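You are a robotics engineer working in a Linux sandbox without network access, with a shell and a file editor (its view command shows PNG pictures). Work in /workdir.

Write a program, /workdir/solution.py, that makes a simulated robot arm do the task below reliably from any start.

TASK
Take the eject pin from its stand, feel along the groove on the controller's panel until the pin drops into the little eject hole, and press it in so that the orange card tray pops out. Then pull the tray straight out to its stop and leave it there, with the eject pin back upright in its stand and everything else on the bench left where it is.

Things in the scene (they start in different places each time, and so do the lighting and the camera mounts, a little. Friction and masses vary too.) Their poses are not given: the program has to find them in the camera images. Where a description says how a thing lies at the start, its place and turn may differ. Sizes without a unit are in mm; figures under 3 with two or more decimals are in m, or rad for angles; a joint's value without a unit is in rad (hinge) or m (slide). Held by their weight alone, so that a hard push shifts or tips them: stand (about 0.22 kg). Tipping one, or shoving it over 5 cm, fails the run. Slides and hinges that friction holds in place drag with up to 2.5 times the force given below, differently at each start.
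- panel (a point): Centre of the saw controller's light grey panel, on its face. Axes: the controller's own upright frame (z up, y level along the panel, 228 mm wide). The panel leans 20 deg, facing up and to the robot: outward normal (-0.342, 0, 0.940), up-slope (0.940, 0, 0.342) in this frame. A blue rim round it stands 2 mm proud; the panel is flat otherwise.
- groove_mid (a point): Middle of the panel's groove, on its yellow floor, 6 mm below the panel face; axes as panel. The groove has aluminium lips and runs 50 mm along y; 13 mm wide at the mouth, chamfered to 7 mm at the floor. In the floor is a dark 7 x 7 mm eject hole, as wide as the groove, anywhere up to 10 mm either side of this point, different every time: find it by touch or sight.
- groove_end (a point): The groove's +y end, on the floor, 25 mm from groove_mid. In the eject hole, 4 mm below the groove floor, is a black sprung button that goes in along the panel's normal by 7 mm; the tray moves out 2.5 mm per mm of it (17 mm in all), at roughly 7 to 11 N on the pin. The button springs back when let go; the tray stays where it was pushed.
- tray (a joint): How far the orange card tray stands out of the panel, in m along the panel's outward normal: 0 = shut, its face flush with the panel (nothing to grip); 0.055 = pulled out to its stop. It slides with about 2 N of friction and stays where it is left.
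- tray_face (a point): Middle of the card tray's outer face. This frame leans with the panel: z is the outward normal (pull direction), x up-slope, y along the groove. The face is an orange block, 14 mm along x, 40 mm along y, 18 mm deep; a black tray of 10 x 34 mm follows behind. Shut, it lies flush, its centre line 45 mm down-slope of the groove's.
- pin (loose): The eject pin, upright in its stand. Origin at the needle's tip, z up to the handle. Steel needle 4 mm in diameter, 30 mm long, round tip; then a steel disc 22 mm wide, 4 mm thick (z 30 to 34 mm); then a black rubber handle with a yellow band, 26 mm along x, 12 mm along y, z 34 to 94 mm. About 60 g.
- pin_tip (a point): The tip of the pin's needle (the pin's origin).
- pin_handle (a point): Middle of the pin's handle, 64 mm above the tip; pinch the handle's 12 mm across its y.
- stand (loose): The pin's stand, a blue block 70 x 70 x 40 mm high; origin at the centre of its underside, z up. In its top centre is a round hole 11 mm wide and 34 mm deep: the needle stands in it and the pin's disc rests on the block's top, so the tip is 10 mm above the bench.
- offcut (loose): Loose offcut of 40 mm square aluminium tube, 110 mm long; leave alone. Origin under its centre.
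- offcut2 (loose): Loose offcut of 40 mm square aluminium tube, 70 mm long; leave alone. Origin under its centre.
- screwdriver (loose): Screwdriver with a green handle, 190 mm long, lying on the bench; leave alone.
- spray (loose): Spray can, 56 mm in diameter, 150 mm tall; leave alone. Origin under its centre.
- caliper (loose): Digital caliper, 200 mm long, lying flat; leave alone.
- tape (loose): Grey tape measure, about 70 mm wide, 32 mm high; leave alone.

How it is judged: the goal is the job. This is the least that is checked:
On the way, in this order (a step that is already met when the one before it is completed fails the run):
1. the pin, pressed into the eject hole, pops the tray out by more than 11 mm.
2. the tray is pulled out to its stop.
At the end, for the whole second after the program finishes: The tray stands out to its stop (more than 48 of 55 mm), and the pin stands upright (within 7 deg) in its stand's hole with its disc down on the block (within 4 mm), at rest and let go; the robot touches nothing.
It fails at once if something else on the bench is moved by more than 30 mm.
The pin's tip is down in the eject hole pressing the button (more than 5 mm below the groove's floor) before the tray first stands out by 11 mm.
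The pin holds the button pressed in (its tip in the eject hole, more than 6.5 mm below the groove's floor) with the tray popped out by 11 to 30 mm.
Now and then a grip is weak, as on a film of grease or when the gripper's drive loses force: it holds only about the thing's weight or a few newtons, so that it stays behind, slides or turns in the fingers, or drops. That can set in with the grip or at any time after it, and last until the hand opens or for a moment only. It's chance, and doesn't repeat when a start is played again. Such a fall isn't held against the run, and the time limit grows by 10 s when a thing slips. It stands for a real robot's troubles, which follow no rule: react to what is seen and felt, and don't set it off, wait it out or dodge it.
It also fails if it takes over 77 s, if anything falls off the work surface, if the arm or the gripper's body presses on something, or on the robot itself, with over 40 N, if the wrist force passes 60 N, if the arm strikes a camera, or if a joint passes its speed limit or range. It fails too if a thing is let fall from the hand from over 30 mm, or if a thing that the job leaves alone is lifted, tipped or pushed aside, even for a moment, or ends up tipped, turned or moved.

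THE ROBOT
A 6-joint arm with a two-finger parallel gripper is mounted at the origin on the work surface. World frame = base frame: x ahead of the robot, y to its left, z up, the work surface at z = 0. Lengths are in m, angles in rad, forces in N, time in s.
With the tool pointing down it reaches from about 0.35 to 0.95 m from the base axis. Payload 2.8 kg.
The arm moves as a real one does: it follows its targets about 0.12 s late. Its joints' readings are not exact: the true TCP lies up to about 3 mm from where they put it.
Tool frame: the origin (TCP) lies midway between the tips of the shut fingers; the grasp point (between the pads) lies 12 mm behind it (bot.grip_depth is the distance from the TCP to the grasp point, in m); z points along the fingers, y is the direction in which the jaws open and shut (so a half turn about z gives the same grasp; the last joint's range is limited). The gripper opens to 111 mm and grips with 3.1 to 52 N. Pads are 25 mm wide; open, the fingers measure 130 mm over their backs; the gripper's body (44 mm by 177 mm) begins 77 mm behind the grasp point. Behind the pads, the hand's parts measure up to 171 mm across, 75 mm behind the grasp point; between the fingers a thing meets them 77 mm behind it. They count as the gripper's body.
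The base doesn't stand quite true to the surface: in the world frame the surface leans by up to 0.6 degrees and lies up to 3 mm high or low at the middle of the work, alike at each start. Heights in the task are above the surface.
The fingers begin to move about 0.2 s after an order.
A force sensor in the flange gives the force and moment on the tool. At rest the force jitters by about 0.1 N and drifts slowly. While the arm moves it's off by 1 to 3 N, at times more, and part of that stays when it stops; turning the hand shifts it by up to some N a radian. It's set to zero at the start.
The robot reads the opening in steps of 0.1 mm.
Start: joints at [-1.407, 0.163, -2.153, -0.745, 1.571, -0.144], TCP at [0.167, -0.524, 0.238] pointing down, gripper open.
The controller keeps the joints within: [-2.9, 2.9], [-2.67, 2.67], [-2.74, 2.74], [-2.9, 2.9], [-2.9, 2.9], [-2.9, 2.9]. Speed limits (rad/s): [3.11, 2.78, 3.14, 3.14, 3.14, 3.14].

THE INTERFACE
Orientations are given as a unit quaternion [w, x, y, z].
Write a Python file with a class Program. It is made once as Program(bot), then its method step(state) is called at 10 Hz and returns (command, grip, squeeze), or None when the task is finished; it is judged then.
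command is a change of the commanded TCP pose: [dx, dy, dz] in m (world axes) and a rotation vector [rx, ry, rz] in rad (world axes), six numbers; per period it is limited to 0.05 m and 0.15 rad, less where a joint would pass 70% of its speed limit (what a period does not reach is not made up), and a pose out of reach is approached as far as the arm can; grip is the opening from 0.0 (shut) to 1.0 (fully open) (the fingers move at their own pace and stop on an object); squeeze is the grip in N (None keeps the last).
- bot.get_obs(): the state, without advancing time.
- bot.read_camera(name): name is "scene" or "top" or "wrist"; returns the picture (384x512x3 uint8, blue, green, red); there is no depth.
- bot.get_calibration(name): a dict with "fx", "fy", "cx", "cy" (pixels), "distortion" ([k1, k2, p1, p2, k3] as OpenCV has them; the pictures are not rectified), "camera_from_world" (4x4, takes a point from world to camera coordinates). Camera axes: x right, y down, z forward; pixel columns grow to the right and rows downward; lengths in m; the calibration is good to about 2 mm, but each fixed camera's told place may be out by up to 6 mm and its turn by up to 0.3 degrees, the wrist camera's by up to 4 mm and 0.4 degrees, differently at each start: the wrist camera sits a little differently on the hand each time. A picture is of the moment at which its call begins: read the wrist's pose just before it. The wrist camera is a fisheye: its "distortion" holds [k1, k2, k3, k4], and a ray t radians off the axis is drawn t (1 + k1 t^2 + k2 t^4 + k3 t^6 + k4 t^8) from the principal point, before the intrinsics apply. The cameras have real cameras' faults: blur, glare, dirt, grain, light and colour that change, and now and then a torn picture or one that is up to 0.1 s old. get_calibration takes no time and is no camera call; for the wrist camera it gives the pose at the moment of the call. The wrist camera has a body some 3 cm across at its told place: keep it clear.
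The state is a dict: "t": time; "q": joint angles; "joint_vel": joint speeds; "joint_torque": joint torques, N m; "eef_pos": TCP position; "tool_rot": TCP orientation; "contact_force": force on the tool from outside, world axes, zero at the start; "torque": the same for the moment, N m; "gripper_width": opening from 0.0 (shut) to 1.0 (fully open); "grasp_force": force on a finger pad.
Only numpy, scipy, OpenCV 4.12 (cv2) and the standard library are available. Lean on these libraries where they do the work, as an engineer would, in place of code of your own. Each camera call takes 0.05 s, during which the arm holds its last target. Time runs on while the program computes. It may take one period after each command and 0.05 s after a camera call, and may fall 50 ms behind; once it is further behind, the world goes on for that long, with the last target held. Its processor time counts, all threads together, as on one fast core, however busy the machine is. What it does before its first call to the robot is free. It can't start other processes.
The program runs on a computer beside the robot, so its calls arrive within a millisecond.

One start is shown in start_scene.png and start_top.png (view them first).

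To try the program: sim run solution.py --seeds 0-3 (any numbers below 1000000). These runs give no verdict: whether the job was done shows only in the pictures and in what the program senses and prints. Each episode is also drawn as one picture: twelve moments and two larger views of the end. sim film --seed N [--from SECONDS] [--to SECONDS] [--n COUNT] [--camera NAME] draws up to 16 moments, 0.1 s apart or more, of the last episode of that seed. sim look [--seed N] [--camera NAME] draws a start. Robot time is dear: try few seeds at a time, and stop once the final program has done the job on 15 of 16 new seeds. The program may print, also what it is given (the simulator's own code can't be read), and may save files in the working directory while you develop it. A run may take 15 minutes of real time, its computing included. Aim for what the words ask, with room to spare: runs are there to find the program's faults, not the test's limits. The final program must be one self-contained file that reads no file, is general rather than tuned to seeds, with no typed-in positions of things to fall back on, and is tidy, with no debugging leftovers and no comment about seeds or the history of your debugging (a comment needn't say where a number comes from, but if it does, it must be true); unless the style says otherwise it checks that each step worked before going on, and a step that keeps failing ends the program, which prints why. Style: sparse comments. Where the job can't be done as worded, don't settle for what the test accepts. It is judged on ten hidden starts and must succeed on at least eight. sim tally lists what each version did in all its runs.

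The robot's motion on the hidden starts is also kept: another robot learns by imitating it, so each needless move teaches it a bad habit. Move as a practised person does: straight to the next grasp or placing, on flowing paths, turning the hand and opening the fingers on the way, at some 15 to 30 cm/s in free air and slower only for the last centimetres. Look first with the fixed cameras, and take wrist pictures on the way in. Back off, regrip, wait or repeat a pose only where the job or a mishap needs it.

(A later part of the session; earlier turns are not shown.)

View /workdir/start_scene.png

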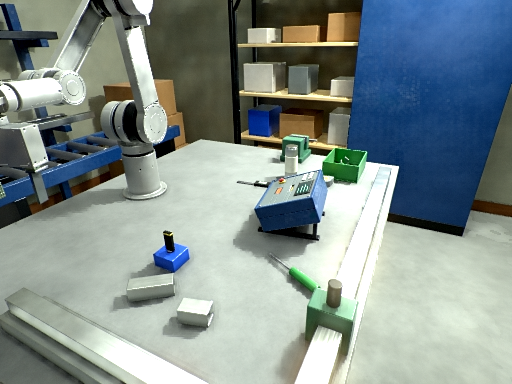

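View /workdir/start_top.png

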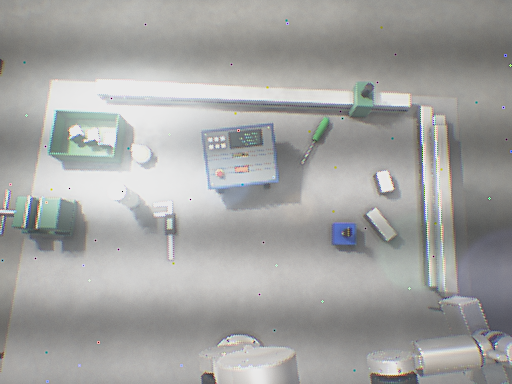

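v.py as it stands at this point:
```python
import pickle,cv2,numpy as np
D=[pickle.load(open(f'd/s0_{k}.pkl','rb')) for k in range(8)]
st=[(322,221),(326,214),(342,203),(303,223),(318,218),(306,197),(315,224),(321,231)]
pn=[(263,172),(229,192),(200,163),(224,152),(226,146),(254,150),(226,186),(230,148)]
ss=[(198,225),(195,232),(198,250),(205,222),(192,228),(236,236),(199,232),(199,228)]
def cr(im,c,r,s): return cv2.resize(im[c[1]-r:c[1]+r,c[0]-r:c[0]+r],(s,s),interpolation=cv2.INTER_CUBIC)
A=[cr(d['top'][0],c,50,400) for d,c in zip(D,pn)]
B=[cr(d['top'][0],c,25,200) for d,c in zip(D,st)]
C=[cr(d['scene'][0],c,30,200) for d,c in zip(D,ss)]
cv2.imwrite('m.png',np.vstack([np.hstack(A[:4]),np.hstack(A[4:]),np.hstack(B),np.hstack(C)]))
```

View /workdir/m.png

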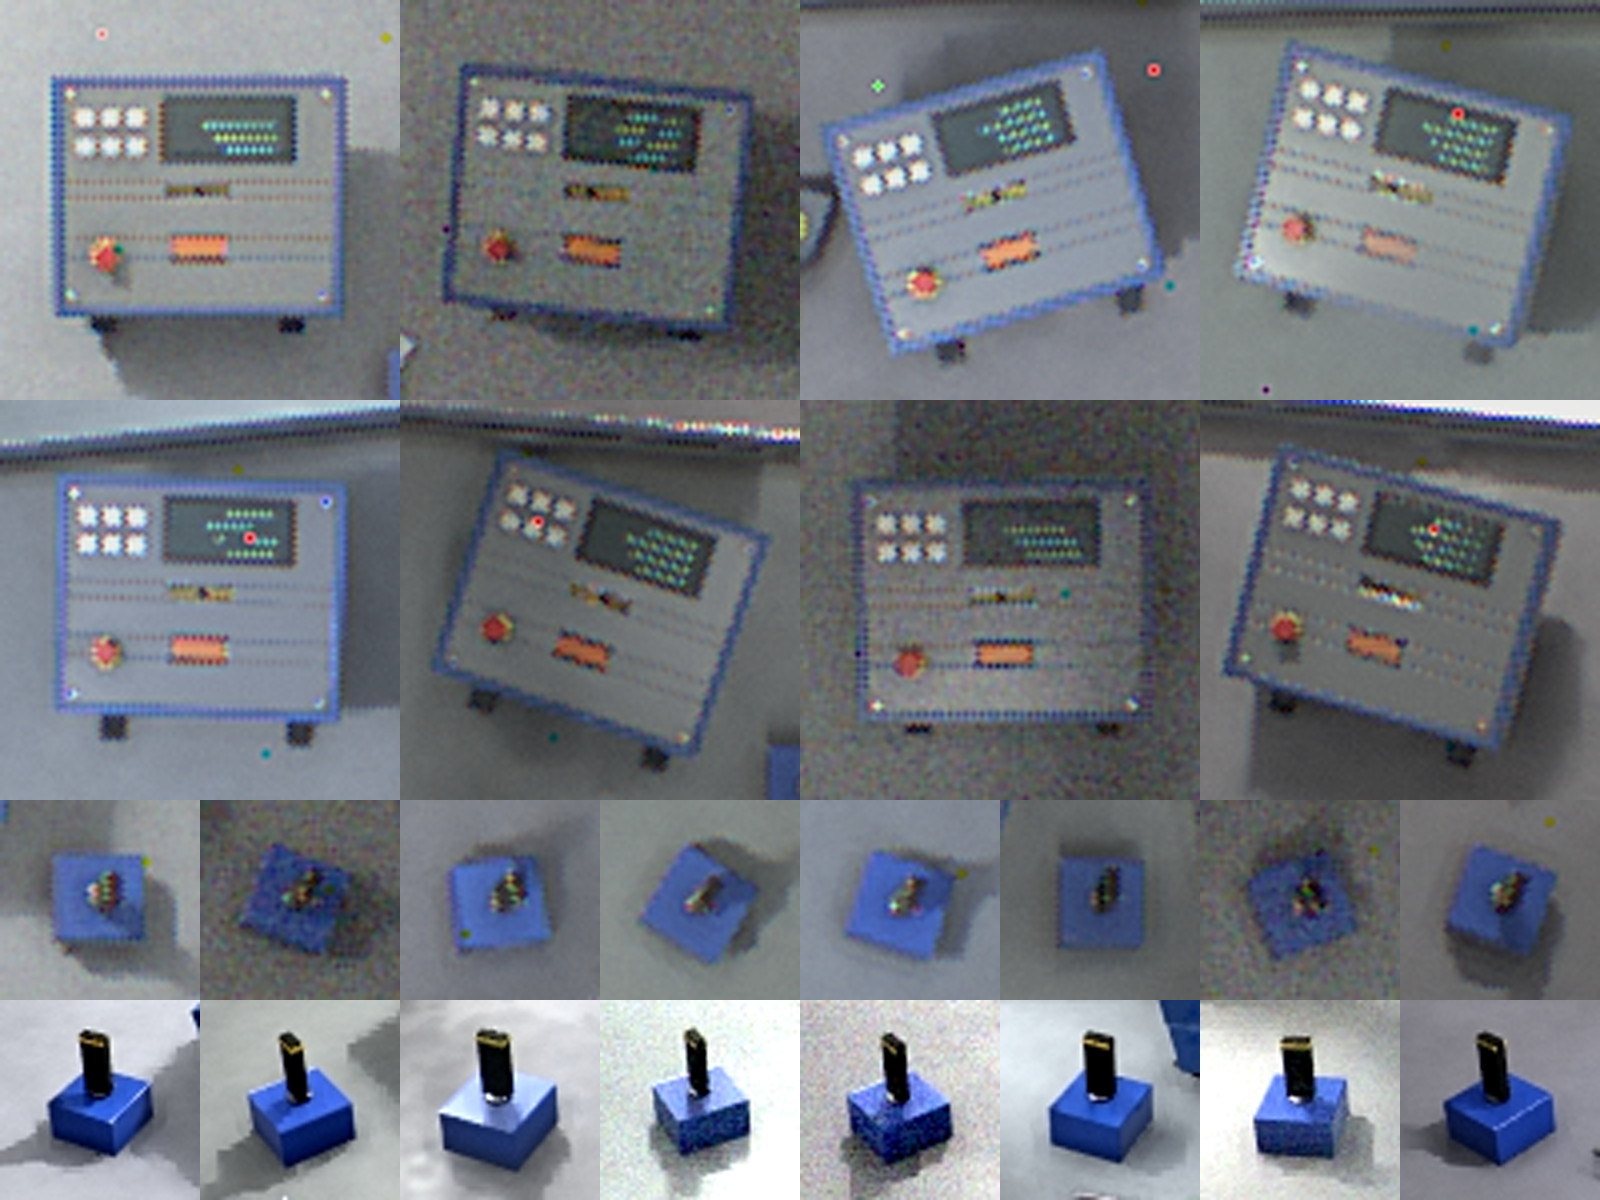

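```bash
cd /workdir; cat > probe1.py <<'E'
import numpy as np, cv2, pickle, os
from scipy.spatial.transform import Rotation as R
def back(c,uv,z):
    T=np.linalg.inv(c['camera_from_world']); d=T[:3,:3]@np.array([(uv[0]-c['cx'])/c['fx'],(uv[1]-c['cy'])/c['fy'],1])
    return T[:3,3]+d*(z-T[2,3])/d[2]
def coarse(im,c):
    f=cv2.GaussianBlur(cv2.medianBlur(im,3).astype(np.float32),(0,0),1)+8
    b,g,r=cv2.split(np.log(f))
    bl=b-(g+r)/2; bl-=np.median(bl)
    m=cv2.blur(bl,(17,17)); m[300:]=0
    _,_,_,p=cv2.minMaxLoc(m)
    o=cv2.blur(r-b,(11,3)); o[:, :170]=0;o[:,330:]=0;o[250:]=0;o[:100]=0
    _,_,_,q=cv2.minMaxLoc(o)
    return back(c,p,.04),back(c,q,.13)
DOWN=R.from_matrix(np.diag([1,-1,-1.]))
class Program:
    def __init__(s,bot):
        s.bot=bot; s.g=s.run(); s.grip=1.; s.log=[]; s.ims=[]
    def snap(s,n='wrist',tag=''):
        o=s.bot.get_obs();c=s.bot.get_calibration(n);im=s.bot.read_camera(n);s.ims.append((n,tag,o,c,im));return im,c
    def move(s,p,r,T,every=0):
        p0,r0=s.p,s.r;n=int(T*10)
        for i in range(1,n+1):
            u=i/n;u=u*u*(3-2*u)
            pp=p0+(p-p0)*u; rr=R.from_rotvec((r*r0.inv()).as_rotvec()*u)*r0
            d=np.r_[pp-s.p,(rr*s.r.inv()).as_rotvec()];s.p,s.r=pp,rr
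            yield d
            if every and i%every==0: s.snap(tag='mov')
    def wait(s,n):
        for i in range(n): yield np.zeros(6)
    def run(s):
        o=s.bot.get_obs();s.p=o['eef_pos'];s.r=R.from_quat(np.roll(o['tool_rot'],-1))
        s.snap();s.snap('scene')
        st,tr=coarse(*s.snap('top'));print(st,tr)
        s.grip=.45
        yield from s.move(st+[-.03,0,.16],DOWN,2.5,5); yield from s.wait(4); s.snap(tag='s1')
        yield from s.move(st+[0,0,.10],DOWN,1); yield from s.wait(4); s.snap(tag='s2');s.snap(tag='s2')
        s.grip=.11
        yield from s.move(st+[-.05,0,.08],DOWN,1); yield from s.wait(4); s.snap(tag='s3')
        yield from s.move(st+[-.05,0,.2],DOWN,1)
        rp=R.from_euler('y',-20,degrees=True); n=rp.apply([0,0,1]);u=rp.apply([1,0,0])
        yield from s.move(tr+n*.15,rp*DOWN,2); yield from s.wait(4); s.snap(tag='p1')
        yield from s.move(tr+n*.09+u*.045,rp*DOWN,1); yield from s.wait(4); s.snap(tag='p2');s.snap(tag='p2')
        s.grip=.6
        yield from s.move(tr+n*.06,rp*DOWN,1); yield from s.wait(4); s.snap(tag='p3')
        yield from s.move(tr+n*.06+[0,-.08,0],rp*DOWN,1); yield from s.wait(4); s.snap(tag='p4');s.snap('scene')
        pickle.dump((s.ims,s.log),open(f'/workdir/d/p1_{int(st[0]*1e4)}.pkl','wb'))
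    def step(s,st):
        s.log.append((st,getattr(s,'p',None)))
        d=next(s.g,None)
        return None if d is None else (d,s.grip,20)
E
sim run probe1.py --seeds 0-3; ls d pics
cat > v.py <<'E'
import pickle,cv2,numpy as np,glob
rows=[]
for f in sorted(glob.glob('d/p1_*')):
    ims,log=pickle.load(open(f,'rb'))
    rows.append(np.hstack([[x[4] for x in ims if x[1]==t][0] for t in ['s1','s2','p2','p3']]))
cv2.imwrite('m.png',np.vstack(rows))
for st,p in log[1:45]: print(round(st['t'],2),np.round((st['eef_pos']-p)*1e3,1),np.round(st['contact_force'],2),round(st['gripper_width'],3))
E
python3 v.py
```

View /workdir/m.png

```text
seed 0: ran (15.5 s)
  peaks (forces smoothed over 0.04 s; joint_speed as a share of its limit): {'wrist_N': 1.11, 'joint_speed': 0.27}
  printed:
    [ 0.45166533 -0.18636624  0.04      ] [0.65025145 0.13624276 0.13      ]
seed 1: ran (15.5 s)
  peaks (forces smoothed over 0.04 s; joint_speed as a share of its limit): {'wrist_N': 1.14, 'joint_speed': 0.23}
  printed:
    [ 0.50521743 -0.30891863  0.04      ] [0.59893765 0.14122618 0.13      ]
seed 2: ran (15.5 s)
  peaks (forces smoothed over 0.04 s; joint_speed as a share of its limit): {'wrist_N': 1.01, 'joint_speed': 0.23}
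  printed:
    [ 0.4674083  -0.25998823  0.04      ] [0.51557091 0.05522453 0.13      ]
seed 3: ran (15.5 s)
  peaks (forces smoothed over 0.04 s; joint_speed as a share of its limit): {'wrist_N': 1.02, 'joint_speed': 0.25}
  printed:
    [ 0.45095984 -0.23319331  0.04      ] [ 0.55137525 -0.03307159  0.13      ]
seed 0 drawn, picture: /workdir/pics/film_12_0.png
seed 1 drawn, picture: /workdir/pics/film_12_1.png
seed 2 drawn, picture: /workdir/pics/film_12_2.png
seed 3 drawn, picture: /workdir/pics/film_12_3.png
4 run
d:
p1_4509.pkl
p1_4516.pkl
p1_4674.pkl
p1_5052.pkl
s0_0.pkl
s0_1.pkl
s0_2.pkl
s0_3.pkl
s0_4.pkl
s0_5.pkl
s0_6.pkl
s0_7.pkl

pics:
film_12_0.png
film_12_1.png
film_12_2.png
film_12_3.png
0.25 [-1.4 -1.   0.2] [-0.08  0.01 -0.3 ] 1.001
0.35 [-5.4 -3.8  0.7] [-0.08  0.19  0.14] 1.001
0.45 [-8.7 -6.5  0.6] [-0.36  0.21  0.99] 0.932
0.55 [-10.6  -7.4  -0.1] [0.16 0.59 0.2 ] 0.825
0.65 [-12.1  -8.7   0.8] [ 0.36  1.05 -0.58] 0.715
0.8 [-11.1  -8.4   2.1] [-0.13  0.1   0.06] 0.549
0.9 [-15.  -11.1   2.5] [0.47 1.25 0.48] 0.466
1.0 [-16.6 -12.1   2.5] [0.47 0.46 1.06] 0.452
1.1 [-17.7 -12.8   2.8] [ 0.48  1.18 -0.49] 0.45
1.2 [-18.7 -13.5   3. ] [ 1.17  1.75 -0.07] 0.45
1.35 [-15.9 -11.6   3.3] [0.89 1.59 0.02] 0.45
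1.45 [-19.8 -14.8   5.3] [ 2.44  2.92 -0.58] 0.45
1.55 [-20.2 -15.5   7.6] [1.84 3.69 0.24] 0.45
1.65 [-19.9 -15.4   8.4] [ 1.46  4.15 -0.15] 0.45
1.75 [-20.1 -14.2   7.3] [ 1.62  3.73 -0.54] 0.45
1.9 [-17.5  -8.8   3.3] [2.49 3.97 0.19] 0.45
2.0 [-20.5 -10.8   3.1] [2.16 4.49 0.07] 0.45
2.1 [-19.8 -10.4   2.9] [ 2.32  5.21 -0.2 ] 0.45
2.2 [-18.3  -9.3   2.6] [ 3.28  5.59 -1.03] 0.45
2.3 [-16.7  -8.1   2.3] [2.82 6.14 0.15] 0.45
2.45 [-11.6  -5.7   1.6] [ 2.01  5.63 -0.3 ] 0.45
2.55 [-11.1  -7.    2.2] [ 2.25  6.43 -0.11] 0.45
2.65 [-8.4 -5.7  1.8] [2.38 6.52 0.75] 0.45
2.75 [-5.4 -3.6  0.8] [2.59 6.44 0.07] 0.45
2.85 [-2.3 -1.6  0.3] [2.27 6.57 0.27] 0.45
3.0 [-0.1 -0.3  0.4] [1.08 6.59 0.19] 0.45
3.1 [ 0.  -0.3  0.5] [1.16 6.83 0.34] 0.45
3.2 [ 0.  -0.4  0.6] [1.56 6.94 0.22] 0.45
3.3 [ 0.1 -0.4  0.6] [1.17 6.47 0.25] 0.45
3.45 [-0.7 -0.4  2.3] [1.15 7.26 0.2 ] 0.45
3.55 [-2.  -1.1  6.3] [ 2.42  7.7  -0.23] 0.45
3.65 [-3.2 -1.1  9. ] [ 1.54  6.78 -0.08] 0.45
3.75 [-4.1 -0.8  9.9] [ 2.84  7.37 -0.22] 0.45
3.85 [-4.7 -0.5  9.8] [2.36 7.04 0.04] 0.45
3.95 [-4.8 -0.3  9.5] [ 1.32  6.65 -0.66] 0.45
4.05 [-4.5 -0.3  8.6] [2.01 7.39 0.13] 0.45
4.15 [-3.8 -0.2  7.2] [2.14 6.84 0.47] 0.45
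4.25 [-2.8 -0.2  4.9] [ 1.78  6.45 -0.12] 0.45
4.35 [-1.4 -0.1  1.9] [ 1.19  7.36 -0.22] 0.45
4.45 [-0.3 -0.2  0. ] [ 1.54  6.31 -0.51] 0.45
4.55 [ 0.1 -0.4  0.2] [ 1.83  6.59 -0.31] 0.45
4.65 [ 0.1 -0.4  0.3] [ 1.68  6.28 -0.26] 0.45
4.75 [ 0.1 -0.4  0.3] [ 1.74  6.73 -0.37] 0.45
4.95 [ 1.5 -0.4  0.8] [ 1.76  6.4  -0.32] 0.45
```

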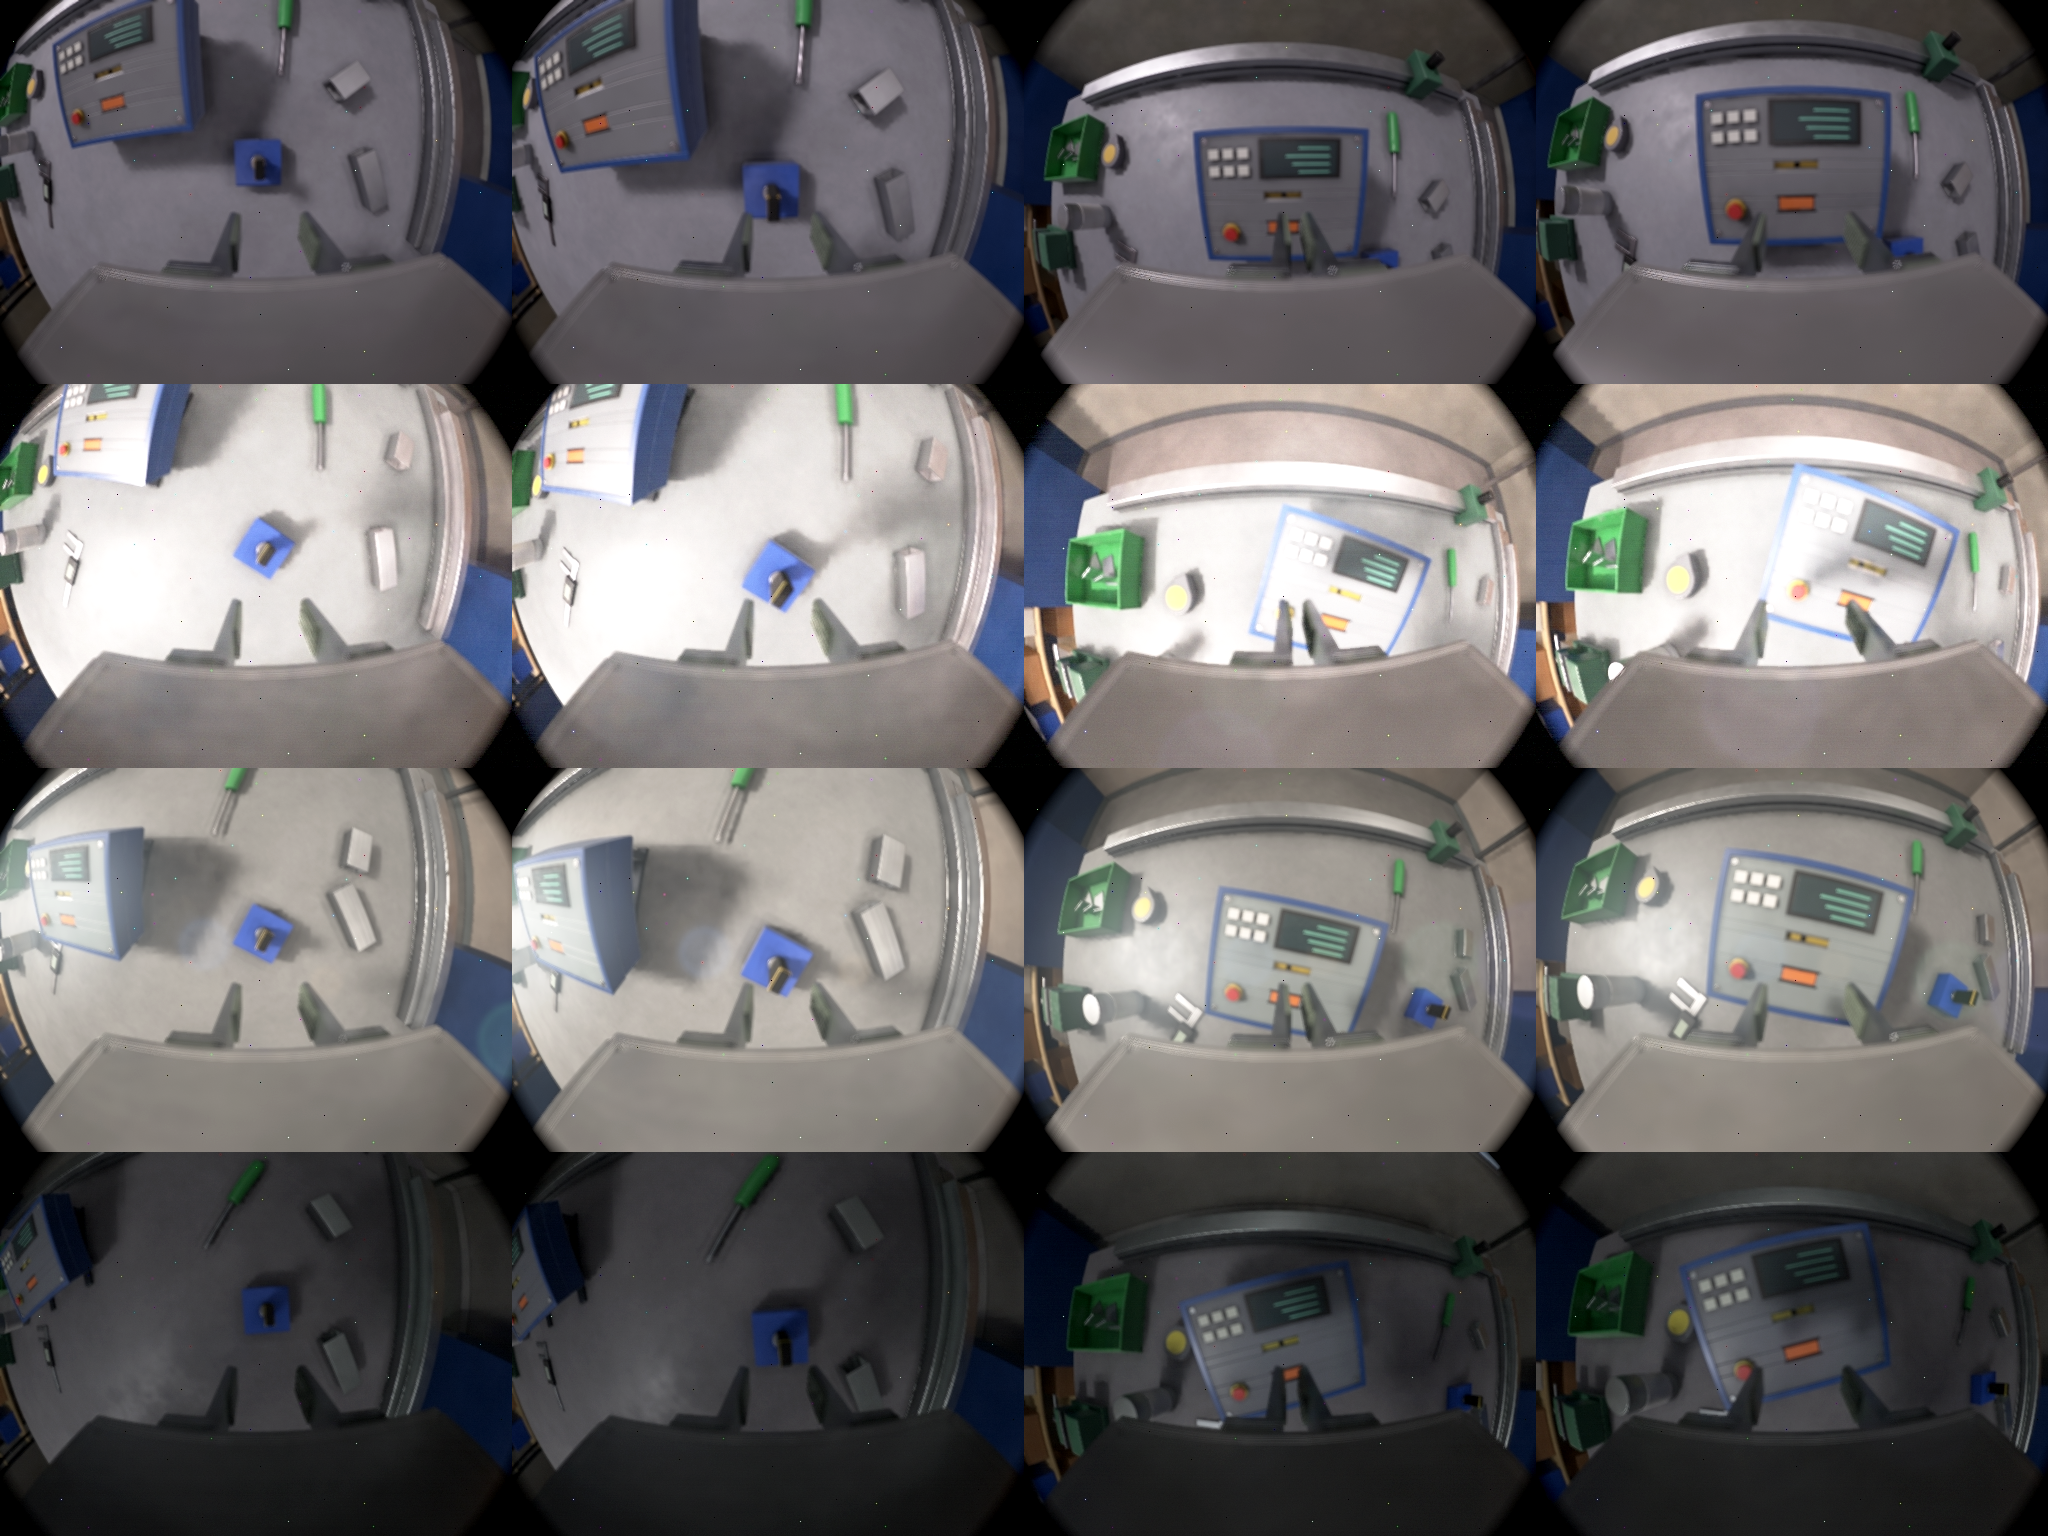

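```bash
cd /workdir; cat > v.py <<'E'
import pickle,cv2,numpy as np,glob
rows=[]
def cr(im,c,r,s):
    x=im[c[1]-r:c[1]+r,c[0]-r:c[0]+r].astype(np.float32); x=np.clip(x*240/np.percentile(x,99),0,255).astype(np.uint8)
    return cv2.resize(x,(s,s),interpolation=cv2.INTER_CUBIC)
for f in sorted(glob.glob('d/p1_*')):
    ims,log=pickle.load(open(f,'rb'))
    g=lambda t:[x[4] for x in ims if x[1]==t][0]
    rows.append(np.hstack([cr(g('s2'),(270,210),64,448),cr(g('s3'),(270,190),80,448),cr(g('p2'),(275,215),64,448),cr(g('p3'),(270,190),64,448)]))
cv2.imwrite('m.png',np.vstack(rows))
E
python3 v.py
```

View /workdir/m.png

View /workdir/pics/film_12_3.png

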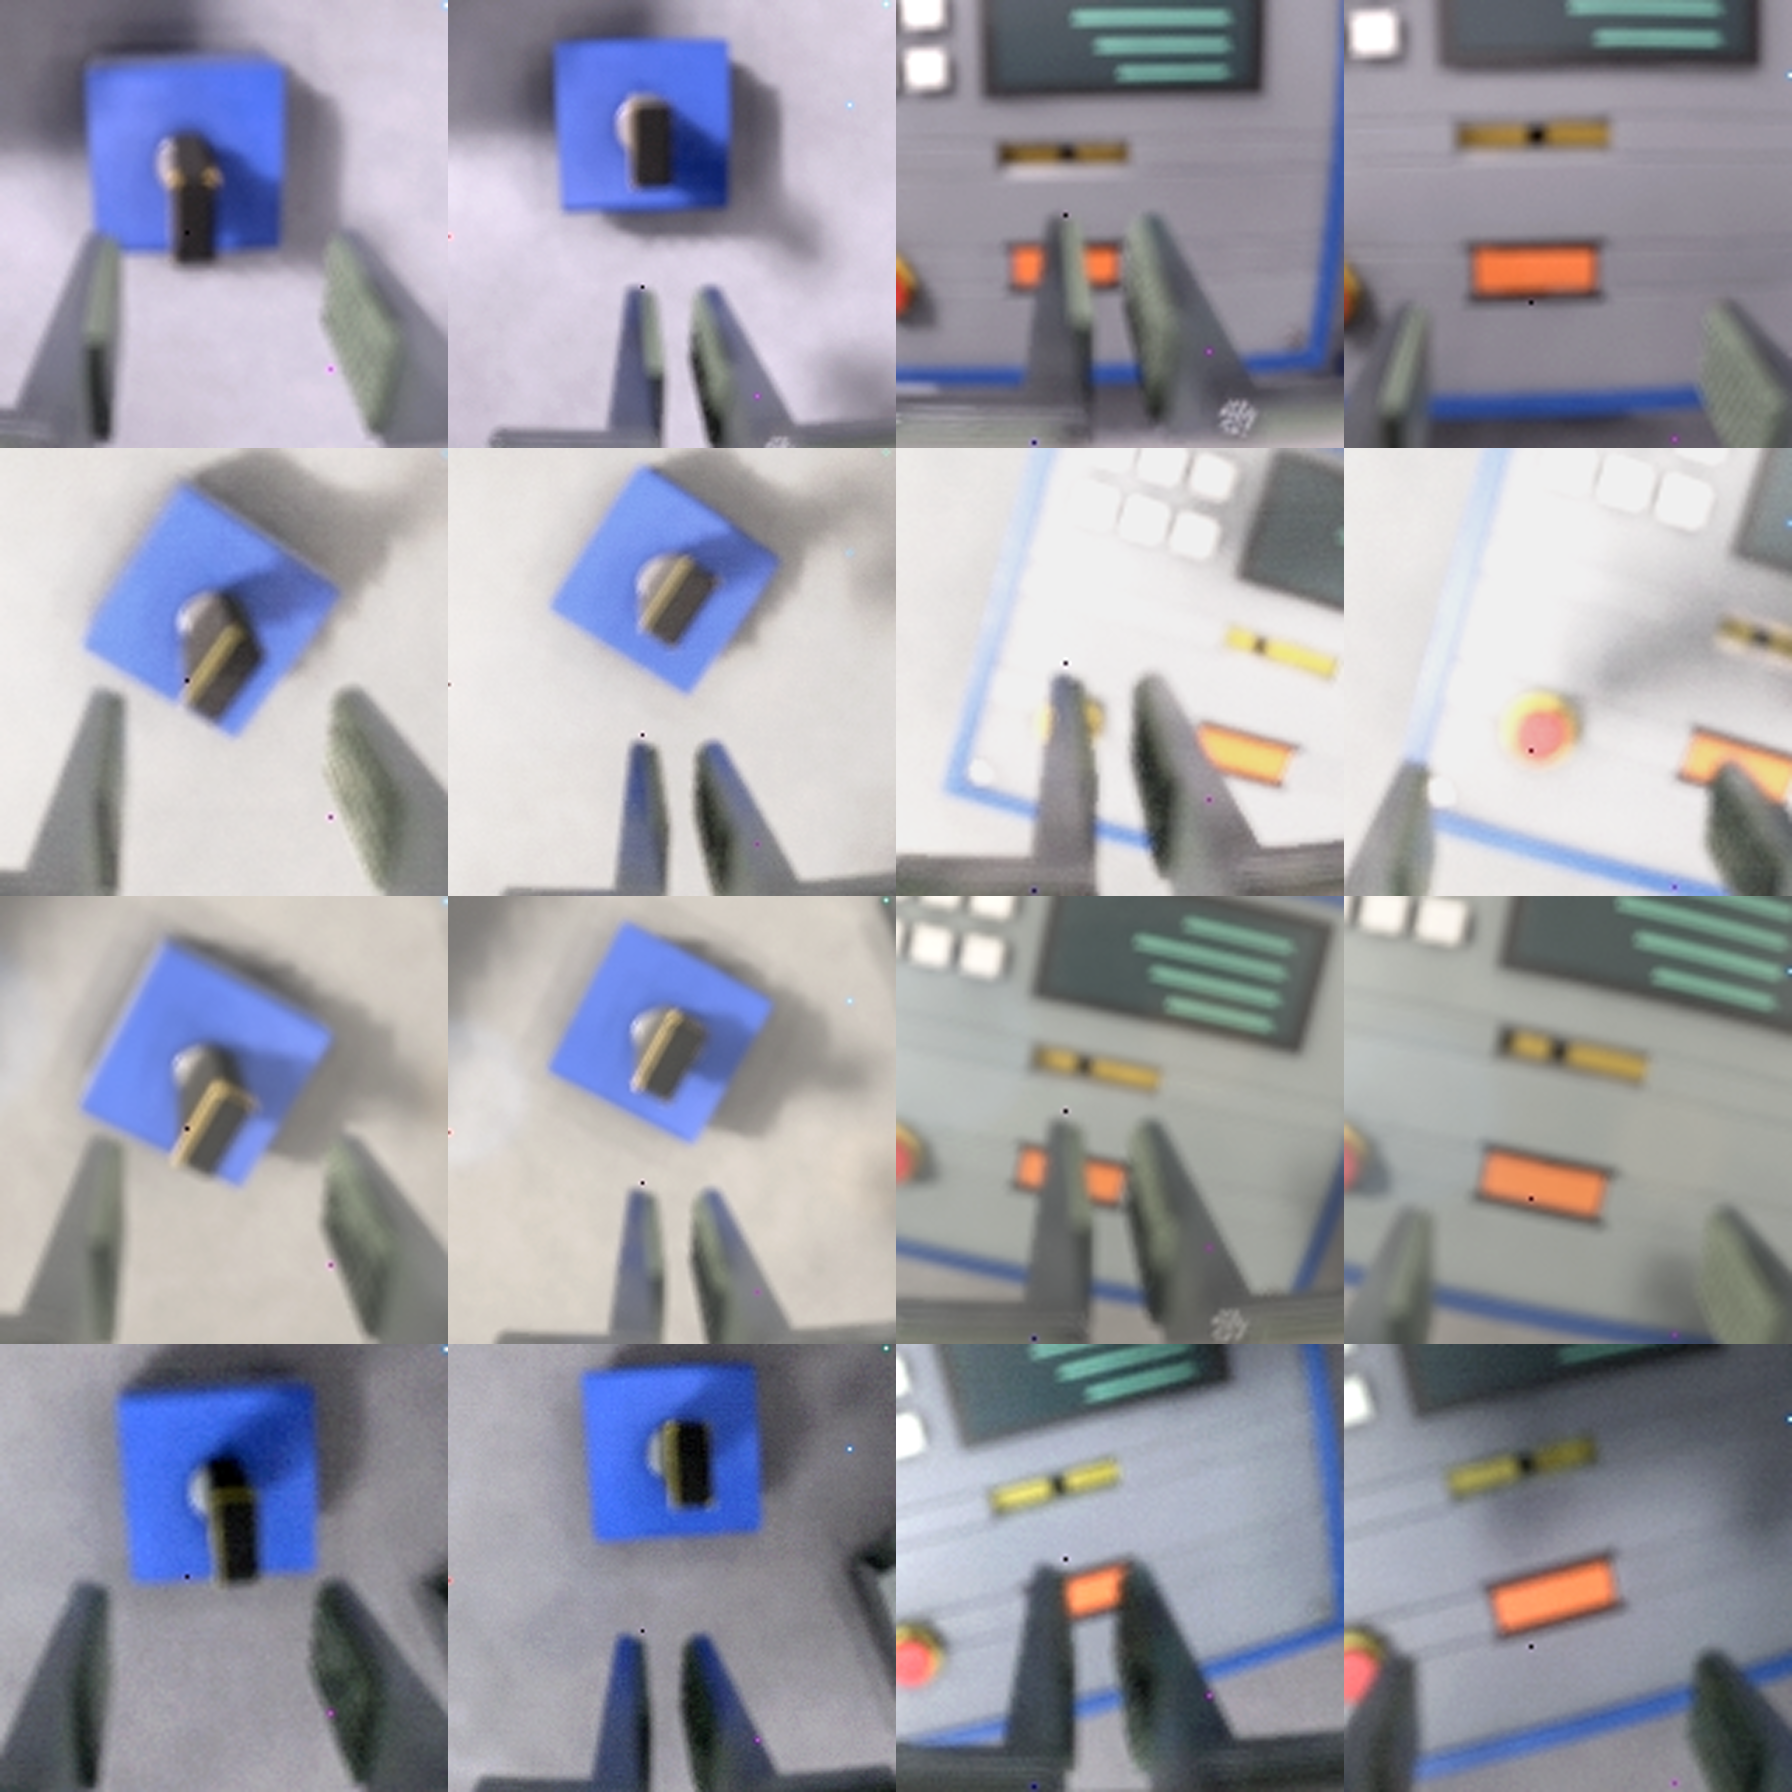

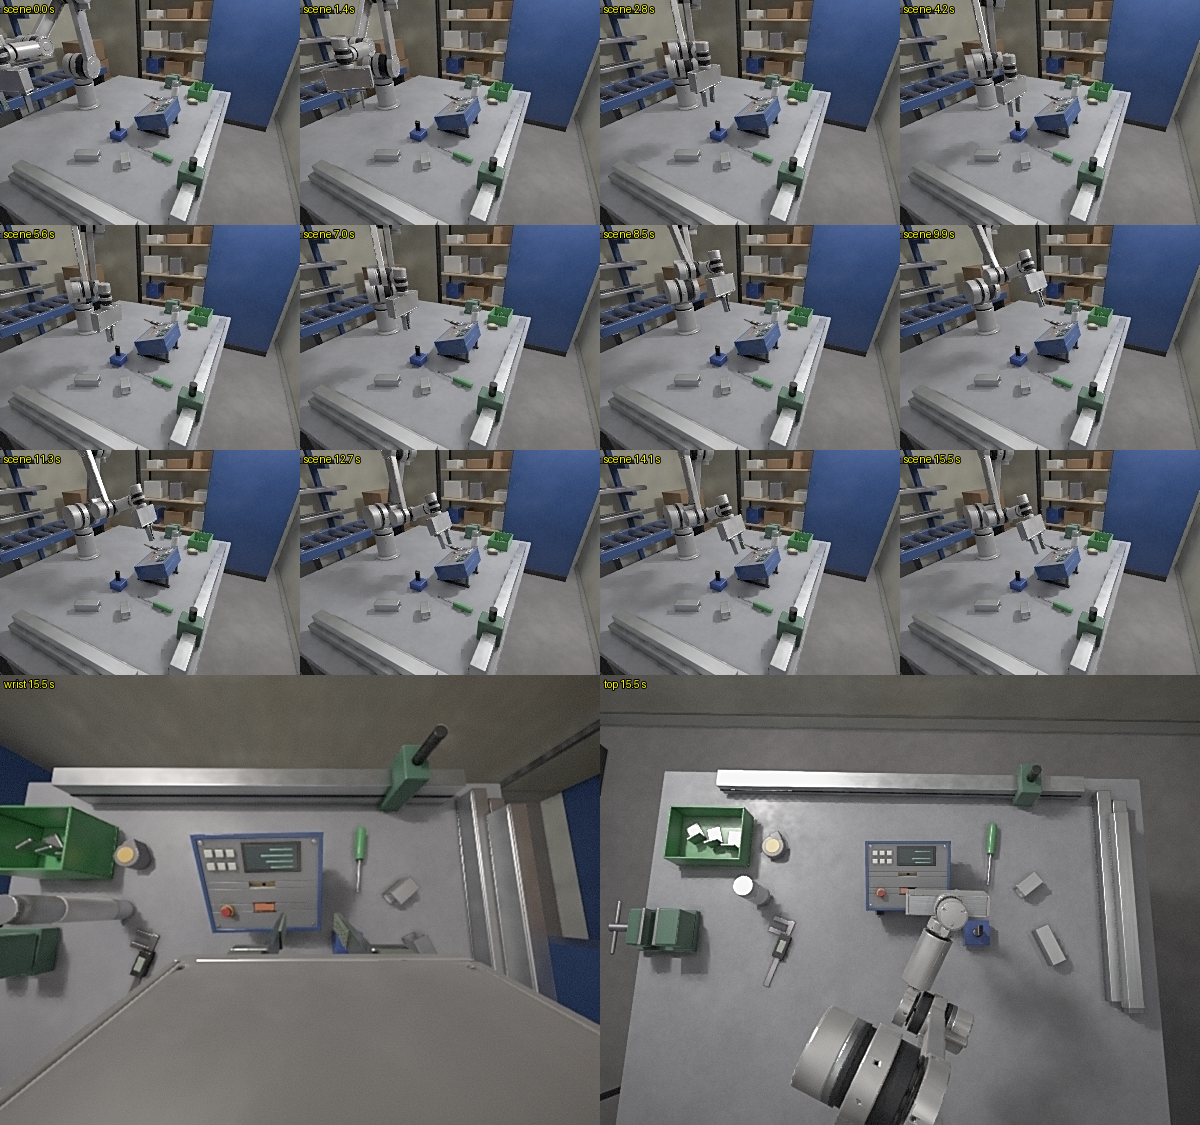

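```bash
cd /workdir; cat > g.py <<'E'
import pickle,cv2,numpy as np,glob
from scipy.spatial.transform import Rotation as R
from scipy.optimize import least_squares
def proj(c,P):
    T=c['camera_from_world'];X=P@T[:3,:3].T+T[:3,3];K=np.array([[c['fx'],0,c['cx']],[0,c['fy'],c['cy']],[0,0,1]])
    f=cv2.fisheye.projectPoints if len(c['distortion'])==4 else cv2.projectPoints
    return f(X.reshape(-1,1,3),np.zeros(3),np.zeros(3),K,c['distortion'])[0].reshape(P.shape[:-1]+(2,))
if __name__=='__main__':
    ims,log=pickle.load(open('d/p1_4509.pkl','rb'))
    g=lambda t:[x for x in ims if x[1]==t][0]
    V=[g('p2'),g('p3'),g('s1')]
    obs=[[(169,131),(344,129),(337,255),(184,259)],[(159,95),(355,93),(349,236),(174,243)],[None,None,(197,129),(71,147)]]
    def f(x):
        r=R.from_euler('zy',[0,-20],degrees=True);r=R.from_euler('z',x[3])*r
        C=r.apply(np.array([[1,1,0],[1,-1,0],[-1,-1,0],[-1,1,0]])*[x[4],x[5],0])+x[:3]
        return np.concatenate([proj(v[3],C)[i]-o[i] for v,o in zip(V,obs) for i in range(4) if o[i]])
    s=least_squares(f,[.58,-.03,.14,0,.1,.12]);print(s.x,s.fun.round(1))
    x=s.x;r=R.from_euler('z',x[3])*R.from_euler('y',-20,degrees=True)
    u,v=np.meshgrid(np.arange(.125,-.125,-.00025),np.arange(.125,-.125,-.00025),indexing='ij')
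    P=r.apply(np.stack([u,v,0*u-.002],-1).reshape(-1,3))+x[:3]
    out=[]
    for vv in [g('p3'),g('p1')]:
        m=proj(vv[3],P).reshape(1000,1000,2).astype(np.float32)
        o=cv2.convertScaleAbs(cv2.remap(vv[4],m,None,cv2.INTER_CUBIC),alpha=1.8)
        for k in range(20,1000,40): 
            for j in range(20,1000,40): cv2.circle(o,(k,j),1,(0,255,255) if k==500 or j==500 else (255,255,255),-1)
        out.append(o)
    cv2.imwrite('m.png',np.hstack(out))
E
python3 g.py
```

View /workdir/m.png

```text
[ 0.5891514  -0.02838807  0.13164848  0.02732511  0.09349315  0.11681807] [-0.6  1.   2.3 -0.8 -1.6 -1.7  0.7 -0.5 -0.1  0.3  1.1 -0.6 -1.2  0.8
 -0.1 -0.3 -0.8 -0.3  1.1  1.2]
```

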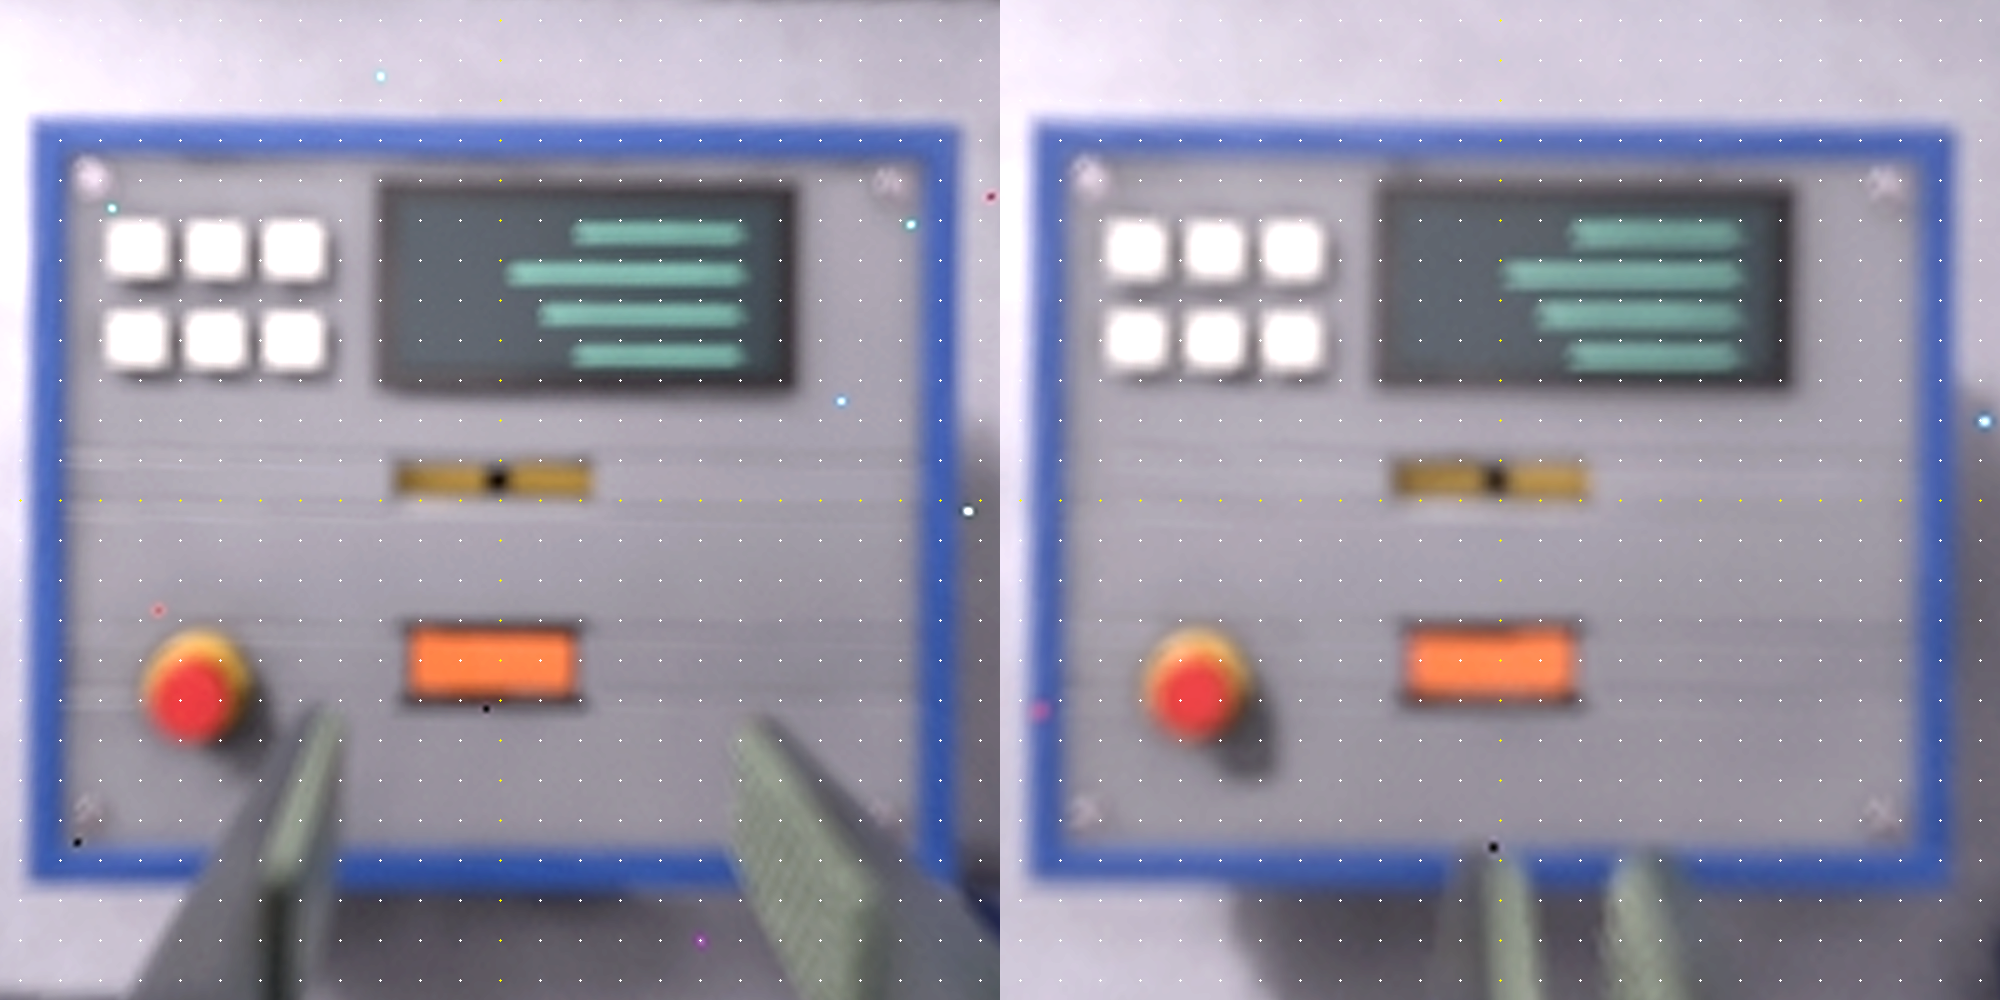

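```bash
cd /workdir; cat > v.py <<'E'
from g import *
D=[pickle.load(open(f'd/s0_{k}.pkl','rb')) for k in range(8)]
out=[]
for d in D:
    o=d['obs'];r=R.from_quat(np.roll(o['tool_rot'],-1))
    x=d['wrist'][0][195:285,140:430].astype(np.float32); x=np.clip(x*240/np.percentile(x,99),0,255).astype(np.uint8)
    x=cv2.resize(x,None,fx=3.5,fy=3.5,interpolation=cv2.INTER_CUBIC)
    for s in (1,-1):
        P=np.array([[12.5,55.5,-25],[12.5,55.5,0],[-12.5,55.5,0],[-12.5,55.5,-25],[12.5,65,-25],[12.5,60,0]])*[1,s,1]/1e3
        for p in proj(d['wrist_c'],r.apply(P)+o['eef_pos']):
            cv2.circle(x,tuple(np.round((p-[140,195]+.5)*3.5-.5).astype(int)),2,(0,0,255),-1)
    out.append(x)
cv2.imwrite('m.png',np.hstack([np.vstack(out[:4]),np.vstack(out[4:])]))
E
python3 v.py
```

View /workdir/m.png

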